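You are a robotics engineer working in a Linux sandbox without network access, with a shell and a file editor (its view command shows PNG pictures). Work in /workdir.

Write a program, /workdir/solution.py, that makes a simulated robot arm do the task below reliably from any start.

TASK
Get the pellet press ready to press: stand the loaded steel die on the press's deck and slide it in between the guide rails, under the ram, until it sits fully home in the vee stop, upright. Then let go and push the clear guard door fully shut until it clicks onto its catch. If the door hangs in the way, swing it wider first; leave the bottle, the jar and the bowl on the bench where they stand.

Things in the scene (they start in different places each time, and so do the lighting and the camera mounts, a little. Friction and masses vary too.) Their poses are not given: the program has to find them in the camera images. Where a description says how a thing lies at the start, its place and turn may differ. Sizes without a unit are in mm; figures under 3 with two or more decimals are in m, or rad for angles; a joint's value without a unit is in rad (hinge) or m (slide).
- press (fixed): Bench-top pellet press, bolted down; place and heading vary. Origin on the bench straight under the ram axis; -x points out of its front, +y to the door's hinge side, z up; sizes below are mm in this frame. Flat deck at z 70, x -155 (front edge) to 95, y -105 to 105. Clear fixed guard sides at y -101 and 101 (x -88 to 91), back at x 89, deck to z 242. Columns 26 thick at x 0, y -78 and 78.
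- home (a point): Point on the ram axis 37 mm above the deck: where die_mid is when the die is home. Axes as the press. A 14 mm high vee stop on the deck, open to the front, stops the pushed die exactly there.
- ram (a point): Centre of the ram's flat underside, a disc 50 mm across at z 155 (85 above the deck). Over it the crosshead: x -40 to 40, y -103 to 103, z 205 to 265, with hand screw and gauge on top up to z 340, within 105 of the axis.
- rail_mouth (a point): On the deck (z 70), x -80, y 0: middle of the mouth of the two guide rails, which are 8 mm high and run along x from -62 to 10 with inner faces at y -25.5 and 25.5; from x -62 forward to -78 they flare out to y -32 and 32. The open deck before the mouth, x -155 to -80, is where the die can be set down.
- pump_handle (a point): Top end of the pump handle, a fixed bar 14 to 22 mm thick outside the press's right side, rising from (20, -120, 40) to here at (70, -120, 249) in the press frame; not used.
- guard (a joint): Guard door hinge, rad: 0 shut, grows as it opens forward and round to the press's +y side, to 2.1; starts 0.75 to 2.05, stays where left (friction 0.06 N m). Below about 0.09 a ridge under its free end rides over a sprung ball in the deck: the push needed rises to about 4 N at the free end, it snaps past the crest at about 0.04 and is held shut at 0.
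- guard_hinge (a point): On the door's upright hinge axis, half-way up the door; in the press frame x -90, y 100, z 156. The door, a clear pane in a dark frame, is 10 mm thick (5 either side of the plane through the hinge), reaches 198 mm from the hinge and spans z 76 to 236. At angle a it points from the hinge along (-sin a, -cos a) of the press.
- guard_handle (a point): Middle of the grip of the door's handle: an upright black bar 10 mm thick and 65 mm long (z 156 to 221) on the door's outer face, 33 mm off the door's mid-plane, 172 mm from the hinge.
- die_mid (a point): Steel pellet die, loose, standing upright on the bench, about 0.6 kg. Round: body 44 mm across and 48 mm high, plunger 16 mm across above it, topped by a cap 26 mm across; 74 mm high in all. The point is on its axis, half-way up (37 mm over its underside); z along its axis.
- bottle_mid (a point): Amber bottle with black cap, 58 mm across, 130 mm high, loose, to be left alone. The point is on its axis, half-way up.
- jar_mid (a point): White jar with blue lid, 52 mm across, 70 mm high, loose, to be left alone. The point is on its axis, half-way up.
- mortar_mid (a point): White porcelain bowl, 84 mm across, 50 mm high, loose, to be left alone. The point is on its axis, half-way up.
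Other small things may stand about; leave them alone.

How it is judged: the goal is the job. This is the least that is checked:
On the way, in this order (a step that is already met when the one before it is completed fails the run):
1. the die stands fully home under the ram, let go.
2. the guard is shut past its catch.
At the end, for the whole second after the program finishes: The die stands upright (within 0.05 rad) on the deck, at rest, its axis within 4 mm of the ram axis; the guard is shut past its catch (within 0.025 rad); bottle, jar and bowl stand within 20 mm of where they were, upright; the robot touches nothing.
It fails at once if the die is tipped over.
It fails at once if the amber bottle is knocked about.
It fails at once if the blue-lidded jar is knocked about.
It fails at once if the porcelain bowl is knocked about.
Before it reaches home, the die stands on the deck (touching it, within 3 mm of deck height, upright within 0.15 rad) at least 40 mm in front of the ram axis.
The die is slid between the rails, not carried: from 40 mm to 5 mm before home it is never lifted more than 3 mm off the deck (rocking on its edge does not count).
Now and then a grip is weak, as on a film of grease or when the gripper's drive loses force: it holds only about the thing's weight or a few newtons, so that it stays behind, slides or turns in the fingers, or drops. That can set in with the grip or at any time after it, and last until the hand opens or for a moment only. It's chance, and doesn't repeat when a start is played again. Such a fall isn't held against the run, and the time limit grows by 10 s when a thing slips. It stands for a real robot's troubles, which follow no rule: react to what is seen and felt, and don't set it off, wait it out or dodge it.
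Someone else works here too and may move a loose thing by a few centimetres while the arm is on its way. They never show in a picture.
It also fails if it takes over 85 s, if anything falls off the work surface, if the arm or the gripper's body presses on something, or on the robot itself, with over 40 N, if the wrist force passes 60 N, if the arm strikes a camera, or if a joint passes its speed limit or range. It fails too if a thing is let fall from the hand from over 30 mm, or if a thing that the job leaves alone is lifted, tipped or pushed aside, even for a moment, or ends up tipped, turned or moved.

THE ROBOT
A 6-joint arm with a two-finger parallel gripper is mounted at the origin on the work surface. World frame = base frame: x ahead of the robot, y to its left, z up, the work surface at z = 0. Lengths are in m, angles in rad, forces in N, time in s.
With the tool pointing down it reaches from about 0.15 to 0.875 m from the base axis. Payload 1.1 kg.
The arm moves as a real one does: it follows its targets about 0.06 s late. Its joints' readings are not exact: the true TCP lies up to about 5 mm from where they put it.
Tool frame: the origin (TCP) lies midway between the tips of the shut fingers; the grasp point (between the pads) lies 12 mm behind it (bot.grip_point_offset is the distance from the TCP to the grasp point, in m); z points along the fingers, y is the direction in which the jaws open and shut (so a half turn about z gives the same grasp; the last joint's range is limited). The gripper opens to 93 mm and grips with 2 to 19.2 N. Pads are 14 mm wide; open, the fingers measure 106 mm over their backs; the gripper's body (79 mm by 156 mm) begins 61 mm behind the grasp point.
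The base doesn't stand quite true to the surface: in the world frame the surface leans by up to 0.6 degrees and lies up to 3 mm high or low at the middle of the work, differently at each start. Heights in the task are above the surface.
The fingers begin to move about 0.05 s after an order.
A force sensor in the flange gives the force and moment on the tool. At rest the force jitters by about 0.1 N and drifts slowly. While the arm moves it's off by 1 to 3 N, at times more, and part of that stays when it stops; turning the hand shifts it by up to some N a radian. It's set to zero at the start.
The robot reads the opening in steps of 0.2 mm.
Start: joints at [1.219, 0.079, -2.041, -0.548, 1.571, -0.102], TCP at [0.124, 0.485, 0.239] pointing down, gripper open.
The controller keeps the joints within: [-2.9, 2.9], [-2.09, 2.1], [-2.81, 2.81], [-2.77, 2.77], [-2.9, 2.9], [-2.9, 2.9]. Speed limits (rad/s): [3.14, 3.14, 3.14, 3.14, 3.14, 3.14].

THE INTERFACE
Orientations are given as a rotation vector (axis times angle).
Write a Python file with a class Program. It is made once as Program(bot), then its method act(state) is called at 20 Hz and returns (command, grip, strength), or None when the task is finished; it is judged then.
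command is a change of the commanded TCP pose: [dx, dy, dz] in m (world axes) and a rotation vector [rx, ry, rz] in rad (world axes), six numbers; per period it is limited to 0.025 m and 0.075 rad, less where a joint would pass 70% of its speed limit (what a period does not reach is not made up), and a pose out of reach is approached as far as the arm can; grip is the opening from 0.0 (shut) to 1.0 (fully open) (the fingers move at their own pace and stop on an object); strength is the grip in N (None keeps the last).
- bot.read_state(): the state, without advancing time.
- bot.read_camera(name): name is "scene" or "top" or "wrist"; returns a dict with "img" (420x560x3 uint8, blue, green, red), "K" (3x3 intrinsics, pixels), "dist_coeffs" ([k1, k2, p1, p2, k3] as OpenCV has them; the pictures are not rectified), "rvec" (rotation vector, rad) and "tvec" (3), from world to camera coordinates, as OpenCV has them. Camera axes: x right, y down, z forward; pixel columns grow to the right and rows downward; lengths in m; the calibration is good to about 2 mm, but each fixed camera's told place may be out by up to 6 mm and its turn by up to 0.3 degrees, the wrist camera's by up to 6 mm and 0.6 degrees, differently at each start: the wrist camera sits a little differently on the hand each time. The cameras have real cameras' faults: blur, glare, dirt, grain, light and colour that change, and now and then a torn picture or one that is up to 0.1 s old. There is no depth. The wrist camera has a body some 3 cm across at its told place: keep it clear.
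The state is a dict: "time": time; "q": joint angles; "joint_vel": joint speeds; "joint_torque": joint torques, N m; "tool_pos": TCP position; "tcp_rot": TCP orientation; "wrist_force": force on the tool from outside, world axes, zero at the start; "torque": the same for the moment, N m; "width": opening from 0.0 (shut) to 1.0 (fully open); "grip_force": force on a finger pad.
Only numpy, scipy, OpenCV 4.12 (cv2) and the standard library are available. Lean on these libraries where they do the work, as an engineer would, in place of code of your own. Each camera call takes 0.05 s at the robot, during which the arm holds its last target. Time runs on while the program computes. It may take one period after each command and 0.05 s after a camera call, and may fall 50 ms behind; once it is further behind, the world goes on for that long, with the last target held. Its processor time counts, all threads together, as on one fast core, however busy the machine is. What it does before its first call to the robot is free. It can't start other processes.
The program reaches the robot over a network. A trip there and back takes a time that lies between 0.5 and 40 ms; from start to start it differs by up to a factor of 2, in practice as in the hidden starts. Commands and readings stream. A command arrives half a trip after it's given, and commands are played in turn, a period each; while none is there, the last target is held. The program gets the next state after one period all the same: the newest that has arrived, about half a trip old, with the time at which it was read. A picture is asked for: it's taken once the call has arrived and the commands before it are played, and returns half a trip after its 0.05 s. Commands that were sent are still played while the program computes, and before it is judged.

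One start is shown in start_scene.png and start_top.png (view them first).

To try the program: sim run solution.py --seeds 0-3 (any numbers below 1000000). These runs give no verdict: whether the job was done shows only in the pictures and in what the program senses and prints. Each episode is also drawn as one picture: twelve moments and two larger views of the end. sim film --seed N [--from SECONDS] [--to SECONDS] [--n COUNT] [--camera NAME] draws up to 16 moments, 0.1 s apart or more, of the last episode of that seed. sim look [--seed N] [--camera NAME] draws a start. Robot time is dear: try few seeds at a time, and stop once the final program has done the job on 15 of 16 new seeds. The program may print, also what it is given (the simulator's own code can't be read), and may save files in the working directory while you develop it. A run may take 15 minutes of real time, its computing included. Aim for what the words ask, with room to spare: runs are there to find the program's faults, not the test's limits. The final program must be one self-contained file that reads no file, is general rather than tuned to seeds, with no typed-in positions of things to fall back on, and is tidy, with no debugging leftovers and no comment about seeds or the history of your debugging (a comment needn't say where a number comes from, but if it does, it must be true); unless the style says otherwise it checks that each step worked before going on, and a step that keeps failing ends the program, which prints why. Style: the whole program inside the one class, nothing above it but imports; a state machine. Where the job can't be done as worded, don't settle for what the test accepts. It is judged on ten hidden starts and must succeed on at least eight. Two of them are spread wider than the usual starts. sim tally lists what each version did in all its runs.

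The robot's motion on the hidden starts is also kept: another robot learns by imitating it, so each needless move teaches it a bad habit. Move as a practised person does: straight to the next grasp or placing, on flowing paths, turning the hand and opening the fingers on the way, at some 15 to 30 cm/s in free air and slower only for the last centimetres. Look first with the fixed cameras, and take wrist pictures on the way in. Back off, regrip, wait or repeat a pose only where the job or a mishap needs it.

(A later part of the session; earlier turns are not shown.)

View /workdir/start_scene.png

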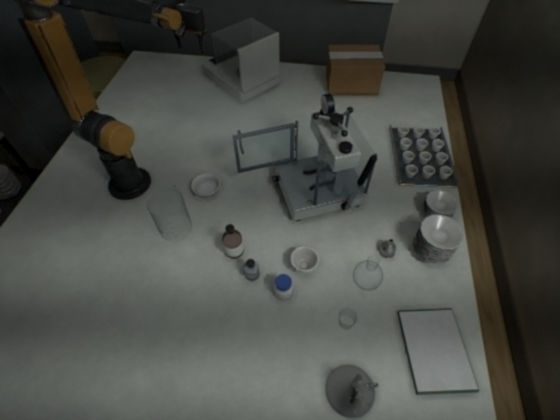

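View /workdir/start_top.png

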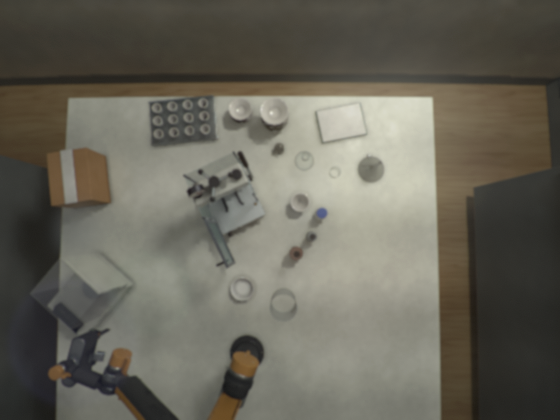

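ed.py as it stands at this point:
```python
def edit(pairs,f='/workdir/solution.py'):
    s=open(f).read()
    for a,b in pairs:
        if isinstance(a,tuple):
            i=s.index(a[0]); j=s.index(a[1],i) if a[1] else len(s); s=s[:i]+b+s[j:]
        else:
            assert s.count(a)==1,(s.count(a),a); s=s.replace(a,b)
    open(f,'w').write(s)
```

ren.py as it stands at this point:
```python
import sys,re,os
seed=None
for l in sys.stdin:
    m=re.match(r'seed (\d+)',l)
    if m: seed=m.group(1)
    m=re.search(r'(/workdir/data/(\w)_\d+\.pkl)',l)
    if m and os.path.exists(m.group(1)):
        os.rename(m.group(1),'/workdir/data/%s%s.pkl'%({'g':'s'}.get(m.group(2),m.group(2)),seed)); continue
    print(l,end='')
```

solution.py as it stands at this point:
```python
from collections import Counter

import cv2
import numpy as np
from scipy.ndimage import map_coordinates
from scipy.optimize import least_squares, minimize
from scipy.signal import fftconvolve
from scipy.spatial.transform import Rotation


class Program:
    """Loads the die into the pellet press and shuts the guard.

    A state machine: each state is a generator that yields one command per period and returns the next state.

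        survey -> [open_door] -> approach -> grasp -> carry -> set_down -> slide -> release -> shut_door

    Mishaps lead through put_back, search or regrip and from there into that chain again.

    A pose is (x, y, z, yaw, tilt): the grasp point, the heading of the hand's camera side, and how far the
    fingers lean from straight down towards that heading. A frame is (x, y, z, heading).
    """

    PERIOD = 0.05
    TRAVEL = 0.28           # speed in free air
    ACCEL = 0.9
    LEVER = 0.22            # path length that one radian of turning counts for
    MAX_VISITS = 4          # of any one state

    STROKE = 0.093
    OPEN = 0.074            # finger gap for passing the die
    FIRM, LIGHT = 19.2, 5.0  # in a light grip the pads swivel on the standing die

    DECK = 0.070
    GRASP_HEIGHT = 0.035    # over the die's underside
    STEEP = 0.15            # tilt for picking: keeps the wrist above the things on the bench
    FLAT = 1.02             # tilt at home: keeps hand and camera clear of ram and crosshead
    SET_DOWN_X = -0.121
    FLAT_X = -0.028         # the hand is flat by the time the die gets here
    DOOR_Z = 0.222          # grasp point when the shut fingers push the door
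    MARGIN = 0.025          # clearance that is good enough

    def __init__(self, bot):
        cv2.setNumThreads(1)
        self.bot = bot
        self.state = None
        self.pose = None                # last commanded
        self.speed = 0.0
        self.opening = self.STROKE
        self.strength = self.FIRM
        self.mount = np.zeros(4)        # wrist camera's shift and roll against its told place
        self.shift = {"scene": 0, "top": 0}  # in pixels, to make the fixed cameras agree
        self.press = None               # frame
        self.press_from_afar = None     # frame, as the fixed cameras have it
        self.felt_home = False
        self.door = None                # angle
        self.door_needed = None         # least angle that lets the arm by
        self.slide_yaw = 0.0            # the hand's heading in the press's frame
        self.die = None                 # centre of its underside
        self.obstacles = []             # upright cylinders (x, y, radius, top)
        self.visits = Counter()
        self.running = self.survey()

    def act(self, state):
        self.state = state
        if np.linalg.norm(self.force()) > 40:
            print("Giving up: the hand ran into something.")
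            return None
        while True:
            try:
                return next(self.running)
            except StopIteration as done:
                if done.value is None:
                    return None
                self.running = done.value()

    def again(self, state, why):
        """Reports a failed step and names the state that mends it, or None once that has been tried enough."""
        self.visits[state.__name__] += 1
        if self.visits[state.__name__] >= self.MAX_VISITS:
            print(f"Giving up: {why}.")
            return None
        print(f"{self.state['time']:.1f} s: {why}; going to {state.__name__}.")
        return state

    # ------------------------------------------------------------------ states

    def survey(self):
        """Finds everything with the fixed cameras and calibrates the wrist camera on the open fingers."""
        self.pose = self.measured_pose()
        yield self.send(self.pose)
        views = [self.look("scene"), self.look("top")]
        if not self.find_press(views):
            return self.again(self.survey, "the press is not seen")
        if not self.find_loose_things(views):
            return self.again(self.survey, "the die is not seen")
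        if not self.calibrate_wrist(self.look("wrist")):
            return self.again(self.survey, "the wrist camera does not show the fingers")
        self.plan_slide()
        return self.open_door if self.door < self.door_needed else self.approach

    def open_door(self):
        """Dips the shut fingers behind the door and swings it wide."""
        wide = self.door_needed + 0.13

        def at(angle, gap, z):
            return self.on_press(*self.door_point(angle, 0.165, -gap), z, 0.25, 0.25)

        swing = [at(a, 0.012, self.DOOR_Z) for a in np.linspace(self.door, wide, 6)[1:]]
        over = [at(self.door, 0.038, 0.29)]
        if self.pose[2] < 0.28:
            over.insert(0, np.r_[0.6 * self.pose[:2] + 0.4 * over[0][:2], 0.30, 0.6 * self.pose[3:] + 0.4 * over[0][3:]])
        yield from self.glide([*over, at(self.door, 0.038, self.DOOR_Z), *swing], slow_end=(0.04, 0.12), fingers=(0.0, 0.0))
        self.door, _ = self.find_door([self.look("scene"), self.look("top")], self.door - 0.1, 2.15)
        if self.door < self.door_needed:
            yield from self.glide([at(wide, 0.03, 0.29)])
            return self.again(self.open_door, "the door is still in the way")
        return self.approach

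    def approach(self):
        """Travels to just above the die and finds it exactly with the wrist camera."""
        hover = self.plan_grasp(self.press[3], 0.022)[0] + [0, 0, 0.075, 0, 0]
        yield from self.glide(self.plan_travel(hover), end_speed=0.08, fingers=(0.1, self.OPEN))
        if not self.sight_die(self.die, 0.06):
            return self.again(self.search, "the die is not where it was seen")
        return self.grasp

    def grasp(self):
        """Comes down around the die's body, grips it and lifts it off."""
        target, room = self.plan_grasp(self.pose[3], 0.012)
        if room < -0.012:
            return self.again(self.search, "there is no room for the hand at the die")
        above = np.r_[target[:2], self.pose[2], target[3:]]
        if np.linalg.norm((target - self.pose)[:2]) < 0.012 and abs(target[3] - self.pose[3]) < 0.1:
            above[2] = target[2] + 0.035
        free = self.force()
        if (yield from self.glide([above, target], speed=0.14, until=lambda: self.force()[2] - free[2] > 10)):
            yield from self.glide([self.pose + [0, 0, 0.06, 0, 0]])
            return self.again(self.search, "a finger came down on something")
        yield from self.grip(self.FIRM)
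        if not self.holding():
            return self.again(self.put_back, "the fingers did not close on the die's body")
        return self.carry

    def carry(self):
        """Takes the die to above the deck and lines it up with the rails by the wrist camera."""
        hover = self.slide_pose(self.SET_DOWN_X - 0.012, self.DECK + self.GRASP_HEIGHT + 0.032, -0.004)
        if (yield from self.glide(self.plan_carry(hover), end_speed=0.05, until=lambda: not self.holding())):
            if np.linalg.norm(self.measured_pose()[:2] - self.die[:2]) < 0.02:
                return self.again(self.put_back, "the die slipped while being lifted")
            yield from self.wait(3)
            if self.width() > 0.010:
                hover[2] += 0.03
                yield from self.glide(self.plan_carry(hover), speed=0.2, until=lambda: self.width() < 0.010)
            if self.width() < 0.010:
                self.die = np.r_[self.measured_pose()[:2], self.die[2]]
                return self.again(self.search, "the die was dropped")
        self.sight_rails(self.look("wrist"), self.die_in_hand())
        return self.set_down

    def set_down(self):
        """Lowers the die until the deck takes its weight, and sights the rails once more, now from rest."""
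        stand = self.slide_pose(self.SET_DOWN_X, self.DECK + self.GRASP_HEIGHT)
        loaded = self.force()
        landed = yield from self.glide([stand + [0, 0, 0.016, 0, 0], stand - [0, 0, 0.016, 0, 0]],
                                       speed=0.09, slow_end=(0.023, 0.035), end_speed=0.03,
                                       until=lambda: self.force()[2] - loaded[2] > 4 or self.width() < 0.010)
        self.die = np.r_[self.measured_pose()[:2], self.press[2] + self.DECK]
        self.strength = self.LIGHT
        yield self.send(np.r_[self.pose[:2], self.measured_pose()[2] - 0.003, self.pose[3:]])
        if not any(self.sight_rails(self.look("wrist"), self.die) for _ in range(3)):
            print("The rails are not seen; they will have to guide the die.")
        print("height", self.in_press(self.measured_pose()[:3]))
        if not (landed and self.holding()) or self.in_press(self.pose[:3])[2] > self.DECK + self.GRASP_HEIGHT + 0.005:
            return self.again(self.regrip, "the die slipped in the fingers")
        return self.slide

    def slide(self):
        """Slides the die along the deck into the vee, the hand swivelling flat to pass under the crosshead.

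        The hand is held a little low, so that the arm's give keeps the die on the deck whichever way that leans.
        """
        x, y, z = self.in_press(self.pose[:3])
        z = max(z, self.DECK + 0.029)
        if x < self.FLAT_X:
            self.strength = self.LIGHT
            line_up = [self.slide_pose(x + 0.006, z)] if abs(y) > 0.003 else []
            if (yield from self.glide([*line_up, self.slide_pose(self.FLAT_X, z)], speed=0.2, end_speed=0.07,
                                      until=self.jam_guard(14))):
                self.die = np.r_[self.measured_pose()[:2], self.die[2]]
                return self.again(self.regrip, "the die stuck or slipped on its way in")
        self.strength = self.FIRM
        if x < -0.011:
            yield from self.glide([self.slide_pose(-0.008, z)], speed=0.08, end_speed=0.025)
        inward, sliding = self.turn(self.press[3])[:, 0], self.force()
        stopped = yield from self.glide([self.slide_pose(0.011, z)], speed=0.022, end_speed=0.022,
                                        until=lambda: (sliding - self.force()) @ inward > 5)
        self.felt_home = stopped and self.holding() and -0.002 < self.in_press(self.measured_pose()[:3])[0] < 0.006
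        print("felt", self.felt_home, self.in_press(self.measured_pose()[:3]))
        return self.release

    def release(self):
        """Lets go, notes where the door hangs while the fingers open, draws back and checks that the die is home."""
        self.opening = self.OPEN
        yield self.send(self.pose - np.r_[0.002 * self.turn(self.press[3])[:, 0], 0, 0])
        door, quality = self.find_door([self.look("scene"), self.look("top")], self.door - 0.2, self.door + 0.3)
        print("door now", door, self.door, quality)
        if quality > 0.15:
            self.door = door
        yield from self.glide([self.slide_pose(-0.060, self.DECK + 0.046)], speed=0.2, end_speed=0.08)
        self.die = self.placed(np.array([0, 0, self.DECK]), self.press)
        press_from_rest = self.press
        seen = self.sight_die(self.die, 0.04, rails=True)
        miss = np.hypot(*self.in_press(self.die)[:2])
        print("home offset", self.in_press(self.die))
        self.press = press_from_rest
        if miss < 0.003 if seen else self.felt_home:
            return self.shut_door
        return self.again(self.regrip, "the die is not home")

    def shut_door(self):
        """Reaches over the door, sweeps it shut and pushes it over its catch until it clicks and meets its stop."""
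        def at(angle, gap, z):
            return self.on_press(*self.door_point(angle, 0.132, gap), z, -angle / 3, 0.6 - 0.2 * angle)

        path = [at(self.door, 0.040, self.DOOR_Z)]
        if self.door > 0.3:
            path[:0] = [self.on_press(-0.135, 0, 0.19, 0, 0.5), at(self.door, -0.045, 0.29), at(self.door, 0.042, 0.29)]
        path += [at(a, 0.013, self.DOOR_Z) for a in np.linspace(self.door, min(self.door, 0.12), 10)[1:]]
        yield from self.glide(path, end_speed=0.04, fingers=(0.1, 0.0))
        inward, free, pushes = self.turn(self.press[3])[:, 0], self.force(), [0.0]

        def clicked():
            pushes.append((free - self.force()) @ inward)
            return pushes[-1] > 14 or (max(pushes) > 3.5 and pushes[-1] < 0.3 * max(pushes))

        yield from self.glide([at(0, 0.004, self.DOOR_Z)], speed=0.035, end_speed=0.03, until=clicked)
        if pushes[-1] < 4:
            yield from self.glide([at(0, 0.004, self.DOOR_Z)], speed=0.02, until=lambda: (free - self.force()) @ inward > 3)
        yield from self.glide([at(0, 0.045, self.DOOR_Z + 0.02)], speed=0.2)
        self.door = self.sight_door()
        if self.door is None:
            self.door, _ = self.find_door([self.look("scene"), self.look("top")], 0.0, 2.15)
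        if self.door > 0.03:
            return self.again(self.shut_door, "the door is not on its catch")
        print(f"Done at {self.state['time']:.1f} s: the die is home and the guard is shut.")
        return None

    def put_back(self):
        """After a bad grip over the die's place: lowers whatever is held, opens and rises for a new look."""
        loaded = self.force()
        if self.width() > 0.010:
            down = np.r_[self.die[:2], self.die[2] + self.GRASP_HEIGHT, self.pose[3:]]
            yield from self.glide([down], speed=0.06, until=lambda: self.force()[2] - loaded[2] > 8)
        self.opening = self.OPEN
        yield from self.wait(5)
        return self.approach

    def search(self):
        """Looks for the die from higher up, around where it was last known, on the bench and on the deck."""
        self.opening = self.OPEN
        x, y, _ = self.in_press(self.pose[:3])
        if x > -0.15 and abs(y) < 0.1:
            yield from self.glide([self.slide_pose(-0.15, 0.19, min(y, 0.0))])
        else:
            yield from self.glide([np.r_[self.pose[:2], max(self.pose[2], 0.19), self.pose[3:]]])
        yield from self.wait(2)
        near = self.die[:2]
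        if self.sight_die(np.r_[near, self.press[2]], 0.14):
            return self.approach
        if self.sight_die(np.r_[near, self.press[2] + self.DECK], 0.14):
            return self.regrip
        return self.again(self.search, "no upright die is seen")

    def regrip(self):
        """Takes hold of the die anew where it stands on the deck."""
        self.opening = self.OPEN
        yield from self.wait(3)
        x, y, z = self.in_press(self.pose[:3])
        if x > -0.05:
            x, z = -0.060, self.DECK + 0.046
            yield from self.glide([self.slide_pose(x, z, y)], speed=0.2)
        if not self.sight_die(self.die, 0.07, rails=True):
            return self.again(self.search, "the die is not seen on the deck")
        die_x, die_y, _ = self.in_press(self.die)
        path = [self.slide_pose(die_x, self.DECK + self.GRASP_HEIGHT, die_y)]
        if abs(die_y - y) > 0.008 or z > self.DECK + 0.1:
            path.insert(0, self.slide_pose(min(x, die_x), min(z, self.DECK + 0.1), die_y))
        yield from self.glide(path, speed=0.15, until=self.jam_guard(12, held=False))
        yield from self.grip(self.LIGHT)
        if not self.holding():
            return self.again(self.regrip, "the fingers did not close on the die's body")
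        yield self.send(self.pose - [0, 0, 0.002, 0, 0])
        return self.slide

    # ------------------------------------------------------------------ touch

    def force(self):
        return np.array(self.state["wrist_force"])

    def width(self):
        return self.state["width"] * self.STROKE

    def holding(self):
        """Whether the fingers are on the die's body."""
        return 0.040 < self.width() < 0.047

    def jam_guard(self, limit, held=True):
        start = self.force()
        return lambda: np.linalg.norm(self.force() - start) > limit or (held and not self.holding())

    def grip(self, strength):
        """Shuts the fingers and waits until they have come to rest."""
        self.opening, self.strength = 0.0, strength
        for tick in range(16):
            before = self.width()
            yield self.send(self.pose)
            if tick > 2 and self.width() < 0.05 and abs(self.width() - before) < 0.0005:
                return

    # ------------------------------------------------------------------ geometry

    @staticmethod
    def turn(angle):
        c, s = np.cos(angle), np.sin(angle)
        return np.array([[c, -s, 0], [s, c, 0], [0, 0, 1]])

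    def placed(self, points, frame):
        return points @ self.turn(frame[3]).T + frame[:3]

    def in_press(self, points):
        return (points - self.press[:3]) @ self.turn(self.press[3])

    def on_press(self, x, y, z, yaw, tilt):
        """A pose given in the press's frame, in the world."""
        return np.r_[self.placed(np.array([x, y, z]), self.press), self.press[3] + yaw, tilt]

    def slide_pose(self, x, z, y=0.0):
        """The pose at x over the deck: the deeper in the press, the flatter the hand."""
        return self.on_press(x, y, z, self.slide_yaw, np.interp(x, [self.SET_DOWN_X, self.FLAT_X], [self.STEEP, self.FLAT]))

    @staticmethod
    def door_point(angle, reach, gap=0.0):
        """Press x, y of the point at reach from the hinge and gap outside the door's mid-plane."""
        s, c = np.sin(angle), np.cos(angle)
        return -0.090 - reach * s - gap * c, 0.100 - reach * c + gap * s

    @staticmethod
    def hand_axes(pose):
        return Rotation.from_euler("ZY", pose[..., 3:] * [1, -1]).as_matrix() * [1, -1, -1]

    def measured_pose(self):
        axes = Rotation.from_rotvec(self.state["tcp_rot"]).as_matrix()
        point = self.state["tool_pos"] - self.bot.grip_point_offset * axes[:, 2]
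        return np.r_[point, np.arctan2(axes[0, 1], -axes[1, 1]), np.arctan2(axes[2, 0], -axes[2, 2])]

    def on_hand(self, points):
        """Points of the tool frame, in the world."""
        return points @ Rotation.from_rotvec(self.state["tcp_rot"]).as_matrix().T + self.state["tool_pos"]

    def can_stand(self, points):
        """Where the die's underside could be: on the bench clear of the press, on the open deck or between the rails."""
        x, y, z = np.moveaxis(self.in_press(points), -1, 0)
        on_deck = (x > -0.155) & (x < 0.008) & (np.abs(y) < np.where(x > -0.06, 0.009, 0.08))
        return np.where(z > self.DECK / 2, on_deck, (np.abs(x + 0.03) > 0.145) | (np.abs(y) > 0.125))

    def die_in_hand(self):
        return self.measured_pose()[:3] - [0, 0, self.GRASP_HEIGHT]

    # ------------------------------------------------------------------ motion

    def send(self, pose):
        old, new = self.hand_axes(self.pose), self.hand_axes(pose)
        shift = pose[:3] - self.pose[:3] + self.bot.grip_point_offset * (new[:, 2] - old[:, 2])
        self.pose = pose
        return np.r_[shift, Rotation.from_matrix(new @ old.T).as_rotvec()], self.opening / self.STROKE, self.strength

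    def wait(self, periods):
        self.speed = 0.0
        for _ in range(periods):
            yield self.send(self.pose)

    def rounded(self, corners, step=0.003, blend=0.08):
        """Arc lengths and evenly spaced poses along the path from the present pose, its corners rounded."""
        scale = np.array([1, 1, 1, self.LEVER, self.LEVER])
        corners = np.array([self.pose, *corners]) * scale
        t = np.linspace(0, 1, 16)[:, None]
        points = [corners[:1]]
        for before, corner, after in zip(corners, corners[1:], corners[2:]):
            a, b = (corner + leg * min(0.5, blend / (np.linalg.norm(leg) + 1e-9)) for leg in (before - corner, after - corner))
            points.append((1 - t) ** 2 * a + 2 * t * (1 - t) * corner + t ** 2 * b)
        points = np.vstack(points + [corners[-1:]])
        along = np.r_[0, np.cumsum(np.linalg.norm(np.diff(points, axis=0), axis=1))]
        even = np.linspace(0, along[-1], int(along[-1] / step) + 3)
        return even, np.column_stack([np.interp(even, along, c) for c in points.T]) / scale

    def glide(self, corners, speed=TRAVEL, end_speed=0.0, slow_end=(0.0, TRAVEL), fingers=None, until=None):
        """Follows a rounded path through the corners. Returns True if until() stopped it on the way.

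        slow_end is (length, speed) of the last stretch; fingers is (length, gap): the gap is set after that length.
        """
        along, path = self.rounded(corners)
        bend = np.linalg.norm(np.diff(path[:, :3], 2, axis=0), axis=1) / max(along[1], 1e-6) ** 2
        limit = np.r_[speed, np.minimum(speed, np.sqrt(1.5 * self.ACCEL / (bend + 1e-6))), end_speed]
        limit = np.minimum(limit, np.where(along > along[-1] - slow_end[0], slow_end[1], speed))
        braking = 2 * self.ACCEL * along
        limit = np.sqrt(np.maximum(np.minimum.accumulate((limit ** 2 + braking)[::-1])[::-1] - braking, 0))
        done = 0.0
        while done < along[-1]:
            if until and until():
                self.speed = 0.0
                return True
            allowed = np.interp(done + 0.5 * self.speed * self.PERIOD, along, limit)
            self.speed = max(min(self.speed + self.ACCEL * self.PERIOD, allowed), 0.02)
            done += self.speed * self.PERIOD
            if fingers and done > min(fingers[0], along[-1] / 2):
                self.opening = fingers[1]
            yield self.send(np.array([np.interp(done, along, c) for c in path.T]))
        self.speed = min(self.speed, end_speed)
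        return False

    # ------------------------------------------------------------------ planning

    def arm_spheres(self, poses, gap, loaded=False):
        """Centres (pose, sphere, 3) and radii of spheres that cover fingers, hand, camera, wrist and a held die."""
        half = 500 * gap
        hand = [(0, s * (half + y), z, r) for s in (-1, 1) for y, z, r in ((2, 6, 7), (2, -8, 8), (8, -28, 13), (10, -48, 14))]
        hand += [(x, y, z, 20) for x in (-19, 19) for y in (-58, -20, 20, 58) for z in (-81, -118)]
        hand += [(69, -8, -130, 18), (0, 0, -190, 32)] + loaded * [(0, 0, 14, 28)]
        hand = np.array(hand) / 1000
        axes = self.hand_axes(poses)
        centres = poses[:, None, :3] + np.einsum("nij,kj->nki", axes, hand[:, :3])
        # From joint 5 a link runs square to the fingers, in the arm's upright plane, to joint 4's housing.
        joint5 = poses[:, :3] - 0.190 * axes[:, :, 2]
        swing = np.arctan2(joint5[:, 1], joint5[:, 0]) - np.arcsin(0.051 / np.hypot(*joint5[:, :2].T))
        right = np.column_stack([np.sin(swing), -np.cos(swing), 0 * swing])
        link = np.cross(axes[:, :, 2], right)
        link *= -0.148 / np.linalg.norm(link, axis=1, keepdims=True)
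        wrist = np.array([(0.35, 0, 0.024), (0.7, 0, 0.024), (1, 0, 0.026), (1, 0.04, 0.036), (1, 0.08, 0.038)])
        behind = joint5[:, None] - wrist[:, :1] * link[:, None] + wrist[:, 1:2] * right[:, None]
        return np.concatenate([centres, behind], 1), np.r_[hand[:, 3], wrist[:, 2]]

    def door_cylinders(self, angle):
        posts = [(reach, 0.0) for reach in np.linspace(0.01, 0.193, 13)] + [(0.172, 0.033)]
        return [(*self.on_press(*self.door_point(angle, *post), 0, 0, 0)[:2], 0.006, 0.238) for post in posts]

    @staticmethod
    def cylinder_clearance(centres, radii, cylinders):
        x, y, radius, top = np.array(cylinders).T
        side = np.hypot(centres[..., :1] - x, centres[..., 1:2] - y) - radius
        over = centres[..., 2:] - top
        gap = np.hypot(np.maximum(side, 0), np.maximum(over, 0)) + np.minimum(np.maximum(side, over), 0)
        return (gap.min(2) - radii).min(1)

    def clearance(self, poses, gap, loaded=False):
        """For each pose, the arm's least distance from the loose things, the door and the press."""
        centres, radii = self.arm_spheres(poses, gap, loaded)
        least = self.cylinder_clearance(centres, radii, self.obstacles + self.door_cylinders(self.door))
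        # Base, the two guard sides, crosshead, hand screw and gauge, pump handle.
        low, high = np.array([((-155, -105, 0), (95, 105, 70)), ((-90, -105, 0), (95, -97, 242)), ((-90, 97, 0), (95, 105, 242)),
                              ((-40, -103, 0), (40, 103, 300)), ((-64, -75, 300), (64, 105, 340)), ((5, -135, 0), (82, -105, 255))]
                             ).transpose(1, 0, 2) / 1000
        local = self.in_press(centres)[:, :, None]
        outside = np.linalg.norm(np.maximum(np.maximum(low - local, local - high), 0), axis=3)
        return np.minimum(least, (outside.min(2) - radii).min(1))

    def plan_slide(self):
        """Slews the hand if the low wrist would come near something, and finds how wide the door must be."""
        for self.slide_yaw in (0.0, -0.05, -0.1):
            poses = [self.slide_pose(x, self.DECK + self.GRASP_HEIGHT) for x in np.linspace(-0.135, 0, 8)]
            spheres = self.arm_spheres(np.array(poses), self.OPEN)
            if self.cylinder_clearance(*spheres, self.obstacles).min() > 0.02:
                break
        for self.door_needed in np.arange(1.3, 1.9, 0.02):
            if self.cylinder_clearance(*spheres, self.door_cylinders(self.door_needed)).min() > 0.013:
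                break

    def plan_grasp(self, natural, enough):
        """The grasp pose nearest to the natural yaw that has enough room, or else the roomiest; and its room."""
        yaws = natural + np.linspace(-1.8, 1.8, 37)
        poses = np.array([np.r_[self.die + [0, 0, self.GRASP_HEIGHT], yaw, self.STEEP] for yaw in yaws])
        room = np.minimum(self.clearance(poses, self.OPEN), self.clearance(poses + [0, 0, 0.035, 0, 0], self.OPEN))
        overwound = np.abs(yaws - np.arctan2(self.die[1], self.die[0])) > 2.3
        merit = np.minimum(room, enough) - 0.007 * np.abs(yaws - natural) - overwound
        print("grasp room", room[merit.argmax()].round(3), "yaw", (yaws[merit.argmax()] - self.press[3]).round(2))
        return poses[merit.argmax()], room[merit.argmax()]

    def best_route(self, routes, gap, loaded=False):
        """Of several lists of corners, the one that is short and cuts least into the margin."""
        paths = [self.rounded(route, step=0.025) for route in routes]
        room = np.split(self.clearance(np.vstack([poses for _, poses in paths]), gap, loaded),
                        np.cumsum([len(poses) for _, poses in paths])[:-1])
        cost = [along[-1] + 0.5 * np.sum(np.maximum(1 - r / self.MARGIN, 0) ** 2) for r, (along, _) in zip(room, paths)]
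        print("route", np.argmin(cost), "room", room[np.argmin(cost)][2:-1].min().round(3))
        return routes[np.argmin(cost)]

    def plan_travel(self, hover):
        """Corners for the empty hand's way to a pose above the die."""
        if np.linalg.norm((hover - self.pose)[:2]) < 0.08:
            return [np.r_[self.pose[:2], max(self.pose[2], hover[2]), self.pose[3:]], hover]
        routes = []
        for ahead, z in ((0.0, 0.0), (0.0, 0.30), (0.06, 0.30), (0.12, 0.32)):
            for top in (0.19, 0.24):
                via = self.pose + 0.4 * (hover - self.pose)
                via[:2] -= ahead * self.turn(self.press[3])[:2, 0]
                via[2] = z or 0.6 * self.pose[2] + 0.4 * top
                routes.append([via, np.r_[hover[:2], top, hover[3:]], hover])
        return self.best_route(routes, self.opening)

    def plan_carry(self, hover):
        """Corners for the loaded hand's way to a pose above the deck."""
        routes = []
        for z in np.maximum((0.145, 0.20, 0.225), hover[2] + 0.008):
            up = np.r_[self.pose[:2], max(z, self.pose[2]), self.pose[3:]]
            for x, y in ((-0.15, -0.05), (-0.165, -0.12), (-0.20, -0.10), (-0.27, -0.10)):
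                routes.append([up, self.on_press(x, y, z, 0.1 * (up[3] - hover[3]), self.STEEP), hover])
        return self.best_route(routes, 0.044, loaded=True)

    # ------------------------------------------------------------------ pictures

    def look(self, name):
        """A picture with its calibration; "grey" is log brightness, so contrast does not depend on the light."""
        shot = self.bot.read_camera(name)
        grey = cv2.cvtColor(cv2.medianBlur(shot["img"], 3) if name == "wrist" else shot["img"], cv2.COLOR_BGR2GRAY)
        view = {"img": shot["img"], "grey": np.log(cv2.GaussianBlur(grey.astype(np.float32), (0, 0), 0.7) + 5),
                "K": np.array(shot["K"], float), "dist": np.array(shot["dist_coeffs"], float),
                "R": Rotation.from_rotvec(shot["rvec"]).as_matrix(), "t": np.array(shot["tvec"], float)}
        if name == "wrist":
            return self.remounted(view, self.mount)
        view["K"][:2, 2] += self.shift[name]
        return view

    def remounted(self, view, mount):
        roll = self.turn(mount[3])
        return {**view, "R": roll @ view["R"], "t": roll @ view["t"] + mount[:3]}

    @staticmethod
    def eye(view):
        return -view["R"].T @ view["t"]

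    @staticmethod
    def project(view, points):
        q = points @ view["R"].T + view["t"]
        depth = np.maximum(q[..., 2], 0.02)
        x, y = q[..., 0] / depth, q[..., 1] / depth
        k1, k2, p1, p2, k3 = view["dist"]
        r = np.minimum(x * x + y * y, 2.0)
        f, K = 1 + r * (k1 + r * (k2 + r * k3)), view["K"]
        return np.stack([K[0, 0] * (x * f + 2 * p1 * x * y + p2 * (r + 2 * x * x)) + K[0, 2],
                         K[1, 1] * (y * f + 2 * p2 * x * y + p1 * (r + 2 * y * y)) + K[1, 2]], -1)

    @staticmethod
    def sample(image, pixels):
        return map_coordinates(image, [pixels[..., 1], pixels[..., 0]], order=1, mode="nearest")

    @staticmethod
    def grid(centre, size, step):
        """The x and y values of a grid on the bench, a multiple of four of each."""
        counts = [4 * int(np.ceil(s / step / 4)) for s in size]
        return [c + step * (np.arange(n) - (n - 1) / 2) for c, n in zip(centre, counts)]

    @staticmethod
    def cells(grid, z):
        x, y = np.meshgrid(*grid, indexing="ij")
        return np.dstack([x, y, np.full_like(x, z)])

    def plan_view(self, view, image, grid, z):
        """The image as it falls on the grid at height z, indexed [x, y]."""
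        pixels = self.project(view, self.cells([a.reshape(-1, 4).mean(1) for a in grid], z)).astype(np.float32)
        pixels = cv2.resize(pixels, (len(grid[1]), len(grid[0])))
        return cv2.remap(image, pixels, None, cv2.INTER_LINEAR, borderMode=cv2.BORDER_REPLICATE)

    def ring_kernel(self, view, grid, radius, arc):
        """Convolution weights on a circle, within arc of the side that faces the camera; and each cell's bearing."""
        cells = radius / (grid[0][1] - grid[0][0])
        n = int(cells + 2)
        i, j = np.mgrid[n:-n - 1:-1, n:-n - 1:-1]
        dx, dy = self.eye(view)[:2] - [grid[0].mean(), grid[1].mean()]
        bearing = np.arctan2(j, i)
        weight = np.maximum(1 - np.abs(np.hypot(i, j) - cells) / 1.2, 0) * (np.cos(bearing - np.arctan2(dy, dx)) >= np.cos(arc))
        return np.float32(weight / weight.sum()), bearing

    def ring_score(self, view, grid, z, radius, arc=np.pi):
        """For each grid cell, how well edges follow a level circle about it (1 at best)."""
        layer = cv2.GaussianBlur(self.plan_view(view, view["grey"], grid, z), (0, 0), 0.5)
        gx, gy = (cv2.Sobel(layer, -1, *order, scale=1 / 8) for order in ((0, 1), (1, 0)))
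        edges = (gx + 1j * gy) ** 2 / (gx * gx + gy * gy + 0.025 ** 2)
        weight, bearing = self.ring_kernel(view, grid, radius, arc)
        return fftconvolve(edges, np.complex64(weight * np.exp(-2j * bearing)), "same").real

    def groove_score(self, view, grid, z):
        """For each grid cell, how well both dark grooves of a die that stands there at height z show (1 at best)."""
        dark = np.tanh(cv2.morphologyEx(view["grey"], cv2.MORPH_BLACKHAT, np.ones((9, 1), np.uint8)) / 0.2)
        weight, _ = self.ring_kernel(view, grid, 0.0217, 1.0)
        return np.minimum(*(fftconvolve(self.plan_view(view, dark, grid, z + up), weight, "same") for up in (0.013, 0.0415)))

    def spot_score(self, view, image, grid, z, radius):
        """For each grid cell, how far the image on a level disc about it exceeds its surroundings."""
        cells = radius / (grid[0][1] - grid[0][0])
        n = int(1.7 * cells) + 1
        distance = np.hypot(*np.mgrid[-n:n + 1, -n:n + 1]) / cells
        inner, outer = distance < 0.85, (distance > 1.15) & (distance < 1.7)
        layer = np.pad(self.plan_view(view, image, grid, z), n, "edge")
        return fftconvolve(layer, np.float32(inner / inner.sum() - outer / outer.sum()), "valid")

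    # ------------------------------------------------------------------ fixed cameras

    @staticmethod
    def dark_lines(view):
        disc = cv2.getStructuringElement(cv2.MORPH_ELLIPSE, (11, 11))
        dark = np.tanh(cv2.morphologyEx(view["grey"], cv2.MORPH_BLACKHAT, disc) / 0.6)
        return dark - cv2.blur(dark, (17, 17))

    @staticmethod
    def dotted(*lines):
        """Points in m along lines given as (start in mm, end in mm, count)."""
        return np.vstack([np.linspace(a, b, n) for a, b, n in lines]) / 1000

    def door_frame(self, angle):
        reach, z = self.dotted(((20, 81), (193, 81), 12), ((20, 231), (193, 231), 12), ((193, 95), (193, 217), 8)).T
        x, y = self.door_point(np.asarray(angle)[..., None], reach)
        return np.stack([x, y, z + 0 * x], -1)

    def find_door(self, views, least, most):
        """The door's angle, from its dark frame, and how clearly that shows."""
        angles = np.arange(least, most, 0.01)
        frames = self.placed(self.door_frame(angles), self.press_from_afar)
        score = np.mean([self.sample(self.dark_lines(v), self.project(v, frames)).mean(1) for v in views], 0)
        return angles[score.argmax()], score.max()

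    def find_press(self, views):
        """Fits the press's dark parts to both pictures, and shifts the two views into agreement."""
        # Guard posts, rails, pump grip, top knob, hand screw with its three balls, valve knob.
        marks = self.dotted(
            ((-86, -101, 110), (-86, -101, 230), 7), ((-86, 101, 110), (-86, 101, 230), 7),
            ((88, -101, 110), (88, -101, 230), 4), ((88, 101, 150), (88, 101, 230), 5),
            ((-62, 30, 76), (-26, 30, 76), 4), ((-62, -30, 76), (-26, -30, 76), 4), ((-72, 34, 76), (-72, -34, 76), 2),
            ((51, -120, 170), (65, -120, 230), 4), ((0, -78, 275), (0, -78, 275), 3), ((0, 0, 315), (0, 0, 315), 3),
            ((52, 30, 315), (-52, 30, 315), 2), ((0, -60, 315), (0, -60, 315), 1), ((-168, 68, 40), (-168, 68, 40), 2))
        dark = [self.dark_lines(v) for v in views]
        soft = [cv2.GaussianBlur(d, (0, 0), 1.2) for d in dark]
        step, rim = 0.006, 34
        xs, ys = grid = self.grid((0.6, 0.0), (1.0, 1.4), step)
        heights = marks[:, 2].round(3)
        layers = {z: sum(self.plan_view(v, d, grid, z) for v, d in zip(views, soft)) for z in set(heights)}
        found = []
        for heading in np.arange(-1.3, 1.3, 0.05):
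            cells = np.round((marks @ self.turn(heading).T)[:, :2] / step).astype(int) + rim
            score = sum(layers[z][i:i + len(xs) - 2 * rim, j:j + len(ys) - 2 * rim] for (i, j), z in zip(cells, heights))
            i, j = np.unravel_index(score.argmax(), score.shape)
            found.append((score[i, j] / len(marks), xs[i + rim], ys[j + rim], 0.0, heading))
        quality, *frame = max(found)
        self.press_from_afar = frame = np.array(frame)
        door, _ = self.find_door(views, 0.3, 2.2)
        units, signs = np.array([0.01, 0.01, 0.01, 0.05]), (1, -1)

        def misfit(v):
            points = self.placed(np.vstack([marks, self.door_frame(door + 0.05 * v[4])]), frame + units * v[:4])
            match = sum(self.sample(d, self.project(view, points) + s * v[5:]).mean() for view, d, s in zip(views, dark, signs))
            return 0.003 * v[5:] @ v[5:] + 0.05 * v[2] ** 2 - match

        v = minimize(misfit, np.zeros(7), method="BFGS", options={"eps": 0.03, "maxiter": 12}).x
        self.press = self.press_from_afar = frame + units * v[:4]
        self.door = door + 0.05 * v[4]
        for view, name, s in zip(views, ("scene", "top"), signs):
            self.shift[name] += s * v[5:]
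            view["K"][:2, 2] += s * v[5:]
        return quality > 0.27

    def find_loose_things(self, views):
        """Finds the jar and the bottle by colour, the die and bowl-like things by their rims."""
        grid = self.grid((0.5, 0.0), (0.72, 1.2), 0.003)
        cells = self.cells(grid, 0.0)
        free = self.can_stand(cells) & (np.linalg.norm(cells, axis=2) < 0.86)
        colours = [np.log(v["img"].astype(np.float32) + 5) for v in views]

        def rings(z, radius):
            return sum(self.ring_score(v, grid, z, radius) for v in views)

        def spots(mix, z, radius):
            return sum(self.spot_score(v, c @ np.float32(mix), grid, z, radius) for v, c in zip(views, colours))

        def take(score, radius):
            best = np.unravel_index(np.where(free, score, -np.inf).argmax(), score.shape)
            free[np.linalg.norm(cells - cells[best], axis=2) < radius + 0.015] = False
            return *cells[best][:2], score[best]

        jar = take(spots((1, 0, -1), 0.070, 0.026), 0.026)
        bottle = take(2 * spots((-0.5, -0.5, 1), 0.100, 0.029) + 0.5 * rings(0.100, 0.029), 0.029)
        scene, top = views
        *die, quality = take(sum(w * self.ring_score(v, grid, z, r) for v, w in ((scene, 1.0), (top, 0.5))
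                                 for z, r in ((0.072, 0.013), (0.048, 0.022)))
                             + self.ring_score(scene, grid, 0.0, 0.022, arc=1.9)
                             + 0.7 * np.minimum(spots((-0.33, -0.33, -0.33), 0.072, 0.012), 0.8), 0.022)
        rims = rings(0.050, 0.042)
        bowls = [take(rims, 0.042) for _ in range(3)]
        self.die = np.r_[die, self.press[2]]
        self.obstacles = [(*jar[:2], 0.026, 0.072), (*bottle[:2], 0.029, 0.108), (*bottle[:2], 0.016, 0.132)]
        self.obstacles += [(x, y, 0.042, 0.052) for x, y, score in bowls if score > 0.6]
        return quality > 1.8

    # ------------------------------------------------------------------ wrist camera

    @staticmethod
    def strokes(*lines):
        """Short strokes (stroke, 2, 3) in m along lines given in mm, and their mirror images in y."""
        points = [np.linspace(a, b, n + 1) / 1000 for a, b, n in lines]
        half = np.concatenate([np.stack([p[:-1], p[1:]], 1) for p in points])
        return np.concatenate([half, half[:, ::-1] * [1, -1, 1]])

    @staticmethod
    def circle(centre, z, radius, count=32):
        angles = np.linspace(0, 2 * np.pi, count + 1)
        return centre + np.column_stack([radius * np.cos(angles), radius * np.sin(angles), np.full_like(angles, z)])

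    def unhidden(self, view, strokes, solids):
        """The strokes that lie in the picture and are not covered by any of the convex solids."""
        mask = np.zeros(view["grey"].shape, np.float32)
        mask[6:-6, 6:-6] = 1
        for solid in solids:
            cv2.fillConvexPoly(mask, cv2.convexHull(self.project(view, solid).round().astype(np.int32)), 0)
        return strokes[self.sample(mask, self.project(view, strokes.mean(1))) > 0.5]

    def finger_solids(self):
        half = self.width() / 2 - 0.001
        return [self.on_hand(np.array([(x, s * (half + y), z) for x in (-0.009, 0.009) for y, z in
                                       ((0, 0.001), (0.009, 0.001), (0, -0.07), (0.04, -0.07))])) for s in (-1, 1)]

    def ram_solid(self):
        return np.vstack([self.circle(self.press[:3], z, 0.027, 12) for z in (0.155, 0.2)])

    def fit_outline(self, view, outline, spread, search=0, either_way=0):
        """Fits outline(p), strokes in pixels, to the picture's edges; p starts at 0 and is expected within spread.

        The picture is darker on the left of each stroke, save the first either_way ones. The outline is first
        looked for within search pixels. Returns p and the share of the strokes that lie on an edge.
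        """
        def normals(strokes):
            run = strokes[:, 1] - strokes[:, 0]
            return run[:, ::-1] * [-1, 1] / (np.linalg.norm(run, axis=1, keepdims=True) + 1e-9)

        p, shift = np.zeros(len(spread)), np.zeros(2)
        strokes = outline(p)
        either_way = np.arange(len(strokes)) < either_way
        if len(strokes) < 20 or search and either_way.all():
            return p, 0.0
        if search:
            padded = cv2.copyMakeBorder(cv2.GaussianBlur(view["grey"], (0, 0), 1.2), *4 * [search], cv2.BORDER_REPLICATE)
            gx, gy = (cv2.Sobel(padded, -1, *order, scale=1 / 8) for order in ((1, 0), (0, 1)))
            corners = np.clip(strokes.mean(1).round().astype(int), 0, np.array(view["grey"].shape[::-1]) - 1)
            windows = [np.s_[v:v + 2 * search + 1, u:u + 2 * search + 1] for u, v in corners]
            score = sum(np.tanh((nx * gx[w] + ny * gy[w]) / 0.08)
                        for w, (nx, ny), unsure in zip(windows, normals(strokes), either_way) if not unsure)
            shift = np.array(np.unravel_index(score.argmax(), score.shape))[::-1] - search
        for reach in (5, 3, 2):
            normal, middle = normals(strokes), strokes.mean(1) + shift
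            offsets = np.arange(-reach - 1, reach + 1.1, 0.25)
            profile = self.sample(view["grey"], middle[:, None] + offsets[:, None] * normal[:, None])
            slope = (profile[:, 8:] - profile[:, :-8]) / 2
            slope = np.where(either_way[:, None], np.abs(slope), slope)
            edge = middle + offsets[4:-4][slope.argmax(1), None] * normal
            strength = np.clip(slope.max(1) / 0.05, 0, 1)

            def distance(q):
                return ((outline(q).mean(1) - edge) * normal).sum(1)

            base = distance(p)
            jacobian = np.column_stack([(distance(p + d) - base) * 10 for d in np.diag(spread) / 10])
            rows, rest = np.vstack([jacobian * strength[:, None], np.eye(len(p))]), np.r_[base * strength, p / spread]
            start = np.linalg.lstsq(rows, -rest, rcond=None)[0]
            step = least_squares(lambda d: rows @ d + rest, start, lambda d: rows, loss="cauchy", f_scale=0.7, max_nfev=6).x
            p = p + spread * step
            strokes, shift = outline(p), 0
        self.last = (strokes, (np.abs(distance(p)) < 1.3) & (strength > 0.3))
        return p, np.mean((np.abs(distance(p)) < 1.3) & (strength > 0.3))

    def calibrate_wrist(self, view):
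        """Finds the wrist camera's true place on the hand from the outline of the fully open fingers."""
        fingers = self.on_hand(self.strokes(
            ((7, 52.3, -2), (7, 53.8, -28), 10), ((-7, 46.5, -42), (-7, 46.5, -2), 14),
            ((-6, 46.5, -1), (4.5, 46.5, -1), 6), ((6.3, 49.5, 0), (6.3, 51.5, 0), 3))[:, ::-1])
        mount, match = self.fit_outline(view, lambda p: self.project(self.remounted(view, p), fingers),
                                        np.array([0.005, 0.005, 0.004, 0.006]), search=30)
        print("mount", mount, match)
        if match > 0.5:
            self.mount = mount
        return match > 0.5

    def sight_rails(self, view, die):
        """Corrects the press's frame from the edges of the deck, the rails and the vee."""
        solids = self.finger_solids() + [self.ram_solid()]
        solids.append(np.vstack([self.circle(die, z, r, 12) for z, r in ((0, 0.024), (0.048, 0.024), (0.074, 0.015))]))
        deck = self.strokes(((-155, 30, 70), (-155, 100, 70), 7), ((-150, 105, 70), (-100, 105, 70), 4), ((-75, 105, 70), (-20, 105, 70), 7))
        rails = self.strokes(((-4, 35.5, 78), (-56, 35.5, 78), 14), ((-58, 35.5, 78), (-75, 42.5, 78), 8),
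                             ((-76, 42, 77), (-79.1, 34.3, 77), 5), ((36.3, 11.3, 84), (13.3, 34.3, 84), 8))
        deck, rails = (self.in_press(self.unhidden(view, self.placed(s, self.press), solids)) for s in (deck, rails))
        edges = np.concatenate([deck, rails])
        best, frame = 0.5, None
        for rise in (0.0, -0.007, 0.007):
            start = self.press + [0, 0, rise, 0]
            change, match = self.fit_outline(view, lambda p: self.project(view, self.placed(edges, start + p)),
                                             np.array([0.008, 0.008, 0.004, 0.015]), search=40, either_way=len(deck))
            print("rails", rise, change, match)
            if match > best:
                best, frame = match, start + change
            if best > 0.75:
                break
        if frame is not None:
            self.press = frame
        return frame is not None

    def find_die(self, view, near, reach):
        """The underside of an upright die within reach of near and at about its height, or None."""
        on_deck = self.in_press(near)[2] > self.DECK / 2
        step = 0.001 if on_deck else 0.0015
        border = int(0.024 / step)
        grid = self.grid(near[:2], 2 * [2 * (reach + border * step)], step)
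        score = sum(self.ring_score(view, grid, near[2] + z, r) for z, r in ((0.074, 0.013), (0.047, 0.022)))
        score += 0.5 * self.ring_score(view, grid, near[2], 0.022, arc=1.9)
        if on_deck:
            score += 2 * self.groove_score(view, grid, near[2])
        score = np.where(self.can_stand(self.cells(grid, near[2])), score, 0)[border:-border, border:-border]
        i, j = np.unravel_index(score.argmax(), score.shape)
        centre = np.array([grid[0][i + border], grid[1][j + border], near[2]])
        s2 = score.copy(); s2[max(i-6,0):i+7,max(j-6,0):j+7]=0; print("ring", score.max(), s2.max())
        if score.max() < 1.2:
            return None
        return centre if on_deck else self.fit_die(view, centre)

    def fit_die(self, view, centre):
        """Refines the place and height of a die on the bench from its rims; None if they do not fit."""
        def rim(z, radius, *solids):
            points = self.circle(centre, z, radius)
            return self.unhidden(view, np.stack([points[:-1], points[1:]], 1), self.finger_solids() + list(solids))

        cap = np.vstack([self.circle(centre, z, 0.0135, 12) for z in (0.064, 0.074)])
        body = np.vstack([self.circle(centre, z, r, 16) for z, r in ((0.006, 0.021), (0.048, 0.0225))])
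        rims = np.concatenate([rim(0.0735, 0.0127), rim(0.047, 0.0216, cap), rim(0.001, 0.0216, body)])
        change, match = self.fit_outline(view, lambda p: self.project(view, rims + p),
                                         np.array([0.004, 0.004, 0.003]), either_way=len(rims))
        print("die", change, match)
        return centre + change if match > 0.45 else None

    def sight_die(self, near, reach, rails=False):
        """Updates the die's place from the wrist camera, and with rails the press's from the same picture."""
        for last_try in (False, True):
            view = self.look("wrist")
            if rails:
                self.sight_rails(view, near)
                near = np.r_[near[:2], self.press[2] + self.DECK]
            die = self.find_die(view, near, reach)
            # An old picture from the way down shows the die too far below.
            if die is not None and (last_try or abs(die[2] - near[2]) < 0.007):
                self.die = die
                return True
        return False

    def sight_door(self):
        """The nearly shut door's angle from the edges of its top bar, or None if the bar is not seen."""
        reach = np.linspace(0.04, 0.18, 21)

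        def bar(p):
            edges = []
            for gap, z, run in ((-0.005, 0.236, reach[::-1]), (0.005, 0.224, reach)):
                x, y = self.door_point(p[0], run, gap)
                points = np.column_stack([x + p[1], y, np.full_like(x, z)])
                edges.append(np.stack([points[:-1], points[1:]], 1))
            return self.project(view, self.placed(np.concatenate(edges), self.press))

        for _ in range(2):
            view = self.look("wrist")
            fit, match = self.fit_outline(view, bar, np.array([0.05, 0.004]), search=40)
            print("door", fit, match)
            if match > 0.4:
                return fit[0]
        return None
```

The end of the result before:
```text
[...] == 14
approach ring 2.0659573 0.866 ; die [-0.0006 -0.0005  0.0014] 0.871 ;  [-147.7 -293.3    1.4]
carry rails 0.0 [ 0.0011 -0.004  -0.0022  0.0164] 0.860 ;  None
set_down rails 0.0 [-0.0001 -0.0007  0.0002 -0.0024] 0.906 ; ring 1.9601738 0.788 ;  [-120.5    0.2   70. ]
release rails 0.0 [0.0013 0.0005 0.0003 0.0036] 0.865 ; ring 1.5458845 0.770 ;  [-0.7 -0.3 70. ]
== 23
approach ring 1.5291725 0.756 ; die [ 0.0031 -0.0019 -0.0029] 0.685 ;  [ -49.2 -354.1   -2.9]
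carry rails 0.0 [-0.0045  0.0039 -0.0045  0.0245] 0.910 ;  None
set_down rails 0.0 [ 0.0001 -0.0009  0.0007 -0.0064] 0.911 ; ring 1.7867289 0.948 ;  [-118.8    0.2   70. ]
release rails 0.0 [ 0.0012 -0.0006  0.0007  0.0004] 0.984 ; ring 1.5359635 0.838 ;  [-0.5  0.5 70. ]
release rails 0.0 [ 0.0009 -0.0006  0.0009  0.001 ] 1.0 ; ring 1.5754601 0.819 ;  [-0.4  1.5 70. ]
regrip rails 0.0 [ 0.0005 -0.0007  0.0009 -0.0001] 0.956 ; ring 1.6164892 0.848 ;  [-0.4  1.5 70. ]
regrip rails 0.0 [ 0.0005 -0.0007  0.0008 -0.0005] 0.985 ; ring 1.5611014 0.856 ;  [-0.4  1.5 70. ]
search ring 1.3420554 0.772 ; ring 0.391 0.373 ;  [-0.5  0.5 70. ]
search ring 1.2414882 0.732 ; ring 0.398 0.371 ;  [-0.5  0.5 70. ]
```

```bash
cd /workdir; cat > e6.py <<'E'
from ed import edit
edit([
("if score.max() < 1.2:","if score.max() < 1.1:"),
("""        if (yield from self.glide(self.plan_carry(hover), end_speed=0.05, until=lambda: not self.holding())):
            if np.linalg.norm""","""        route = self.plan_carry(hover)

        def slipped():
            return not self.holding()

        yield from self.glide([self.pose + [0, 0, 0.03, 0, 0]], speed=0.14, end_speed=0.14, until=slipped)
        if (yield from self.glide(route, end_speed=0.05, until=slipped)):
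            if np.linalg.norm"""),
("""                hover[2] += 0.03
                yield from self.glide(self.plan_carry(hover), speed=0.2,""","""                # Caught by its plunger or cap, it hangs lower.
                hover[2] += 0.035
                yield from self.glide(self.plan_carry(hover, hang=0.04), speed=0.2,"""),
("speed=0.09, slow_end=(0.023","speed=0.09 if self.holding() else 0.04, slow_end=(0.023"),
("def arm_spheres(self, poses, gap, loaded=False):","def arm_spheres(self, poses, gap, hang=None):"),
("""wrist and a held die.\"\"\"
""","""and wrist.

        With hang, also a held die that has slid down by that much.
        \"\"\"
"""),
("camera, and wrist","camera and wrist"),
("""(0, 0, -190, 32)] + loaded * [(0, 0, 14, 28)]
""","""(0, 0, -190, 32)]
        if hang is not None:
            hand.append((0, 0, 16 + 1000 * hang, 28))
"""),
("def clearance(self, poses, gap, loaded=False)","def clearance(self, poses, gap, hang=None)"),
("self.arm_spheres(poses, gap, loaded)","self.arm_spheres(poses, gap, hang)"),
("def best_route(self, routes, gap, loaded=False)","def best_route(self, routes, gap, hang=None)"),
("paths]), gap, loaded)","paths]), gap, hang)"),
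("def plan_carry(self, hover):","def plan_carry(self, hover, hang=0.0):"),
("for z in np.maximum((0.145, 0.20, 0.225), hover[2] + 0.008):","for z in np.array([0.148, 0.20, 0.225]) + hang:"),
("0.044, loaded=True)","0.044, hang)"),
("""            if fingers and done""","""            if end_speed and done >= along[-1]:
                break   # the next move carries on from here without a short step
            if fingers and done"""),
])
E
python3 e6.py
cat > inject.py <<'E'

_Logged = Program
class Program(_Logged):
    used=False; t0=None
    def act(s, st):
        r=super().act(st)
        if r is None or s.used or s.press is None: return r
        c,g,f=r; name=s.running.__name__; x=s.in_press(s.pose[:3]); t=st['time']
        start={'lift':name=='carry','weak':name=='carry' and x[1]>-.2,'sag':name=='carry' and x[1]>-.15,'drop':name=='carry' and x[1]>-.13,'slide':name=='slide' and x[0]>-.08}[MODE]
        if s.t0 is None and start: s.t0=t; print('INJECT',MODE,t)
        if s.t0 is None: return r
        if g>.5: s.used=True; return r
        if MODE=='lift': return c,(.0448/.093 if t-s.t0<.4 else g),2
        if MODE=='weak': return c,g,2
        if MODE=='sag': return c,(.0445/.093 if t-s.t0<.04 else g),f
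        if MODE=='drop': return c,(.05/.093 if t-s.t0<.24 else g),f
        if MODE=='slide': return c,(.0455/.093 if t-s.t0<.24 else g),f
E
for m in "lift 2" "weak 4" "drop 10" "slide 11"; do set -- $m; (cat solution.py logtail.py; echo "MODE='$1'"; cat inject.py) > inj_$1.py; sim run inj_$1.py --seeds $2 | python3 ren.py | grep -v -E '^    (mount|route|grasp room|door now)'; done
```

```text
seed 2: ran (17.66 s, 0.07 s of it while the program computed)
  peaks (forces smoothed over 0.04 s; joint_speed as a share of its limit): {'wrist_N': 21.34, 'joint_speed': 0.42}; upsets: ['die was moved 19 mm at 3.1 s']
  printed:
    ring 1.942774 0.6910981
    die [-0.0017 -0.0001 -0.0024] 0.7837837837837838
    INJECT lift 4.7333
    5.2 s: the die slipped while being lifted; going to put_back.
    ring 1.7362206 0.50379884
    die [-0.0007 -0.0007 -0.0024] 0.7605633802816901
    rails 0.0 [-0.0062  0.0001 -0.0067  0.0282] 0.7468354430379747
    rails -0.007 [-0.0062  0.0001  0.0003  0.0282] 0.7468354430379747
    rails 0.007 [-0.0063 -0.0023 -0.0086  0.0121] 0.46835443037974683
    rails 0.0 [-0.0001 -0.0011  0.0013 -0.0097] 0.7792207792207793
    height [-0.1187  0.0003  0.1069]
    felt True [ 0.0026 -0.0003  0.1072]
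    rails 0.0 [ 0.0015 -0.0009  0.0001 -0.0031] 0.8484848484848485
    ring 1.4285841 0.551374
    home offset [-0.0009  0.0004  0.07  ]
    door [0.0016 0.0013] 0.5
    Done at 16.3 s: the die is home and the guard is shut.
seed 2 drawn, picture: /workdir/pics/film_37_2.png
1 run
seed 4: ran (8.79 s, 0.2 s of it while the program computed)
  peaks (forces smoothed over 0.04 s; joint_speed as a share of its limit): {'wrist_N': 6.34, 'joint_speed': 0.28}
  printed:
    ring 1.7243639 0.72188807
    die [0.0001 0.0003 0.001 ] 0.9154929577464789
    INJECT weak 5.7333
    6.0 s: the die was dropped; going to search.
    ring 0.8939029 0.7985441
    ring 0.89053595 0.8077753
    ring 0.4785688 0.46644416
    ring 0.4803745 0.46970367
    6.6 s: no upright die is seen; going to search.
    ring 0.8733506 0.80567735
    ring 0.8888974 0.819362
    ring 0.43925458 0.42174307
    ring 0.46933615 0.4530678
    6.9 s: no upright die is seen; going to search.
    ring 0.9302683 0.7886384
    ring 0.9199551 0.8230498
    ring 0.43376523 0.41212294
    ring 0.46247578 0.43822485
    Giving up: no upright die is seen.
seed 4 drawn, picture: /workdir/pics/film_38_4.png
1 run
seed 10: ran (10.29 s, 0.13 s of it while the program computed)
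  peaks (forces smoothed over 0.04 s; joint_speed as a share of its limit): {'wrist_N': 8.73, 'joint_speed': 0.27}
  printed:
    ring 1.7222534 0.76664245
    die [-0.0014 -0.0008 -0.0008] 0.6376811594202898
    INJECT drop 7.25
    7.8 s: the die was dropped; going to search.
    ring 0.9475703 0.8964376
    ring 0.95150155 0.8981533
    ring 0.53238535 0.4940683
    ring 0.53750664 0.5045422
    8.2 s: no upright die is seen; going to search.
    ring 0.95165545 0.86363316
    ring 0.9695483 0.8441852
    ring 0.5366589 0.48810467
    ring 0.5269678 0.50306314
    8.5 s: no upright die is seen; going to search.
    ring 0.94519454 0.85755813
    ring 0.95498556 0.8674635
    ring 0.5211419 0.480026
    ring 0.5222904 0.4808388
    Giving up: no upright die is seen.
seed 10 drawn, picture: /workdir/pics/film_39_10.png
1 run
seed 11: ran (21.07 s, 0.17 s of it while the program computed)
  peaks (forces smoothed over 0.04 s; joint_speed as a share of its limit): {'wrist_N': 17.37, 'joint_speed': 0.42}
  printed:
    ring 1.4357388 0.81280965
    die [-0.0028 -0.     -0.003 ] 0.6712328767123288
    rails 0.0 [ 0.0046  0.0037 -0.0047  0.0048] 0.8
    rails 0.0 [-0.0003 -0.0009  0.0007 -0.0041] 0.8051948051948052
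    height [-0.1186  0.0009  0.1062]
    INJECT slide 10.7417
    felt False [0.0111 0.0022 0.1088]
    rails 0.0 [ 0.0014 -0.0007 -0.     -0.0052] 0.8333333333333334
    ring 1.7476871 0.81986475
    home offset [-0.0149  0.0024  0.07  ]
    13.2 s: the die is not home; going to regrip.
    rails 0.0 [ 0.0005 -0.0006  0.0006 -0.0034] 0.8405797101449275
    ring 2.0039096 0.9758685
    felt True [0.001  0.0003 0.1051]
    rails 0.0 [ 0.0008 -0.0001 -0.0007 -0.0016] 0.8181818181818182
    ring 1.5641514 0.82066953
    home offset [-0.0003  0.0006  0.07  ]
    door [-0.0037 -0.0002] 0.925
    Done at 19.7 s: the die is home and the guard is shut.
seed 11 drawn, picture: /workdir/pics/film_40_11.png
1 run
```

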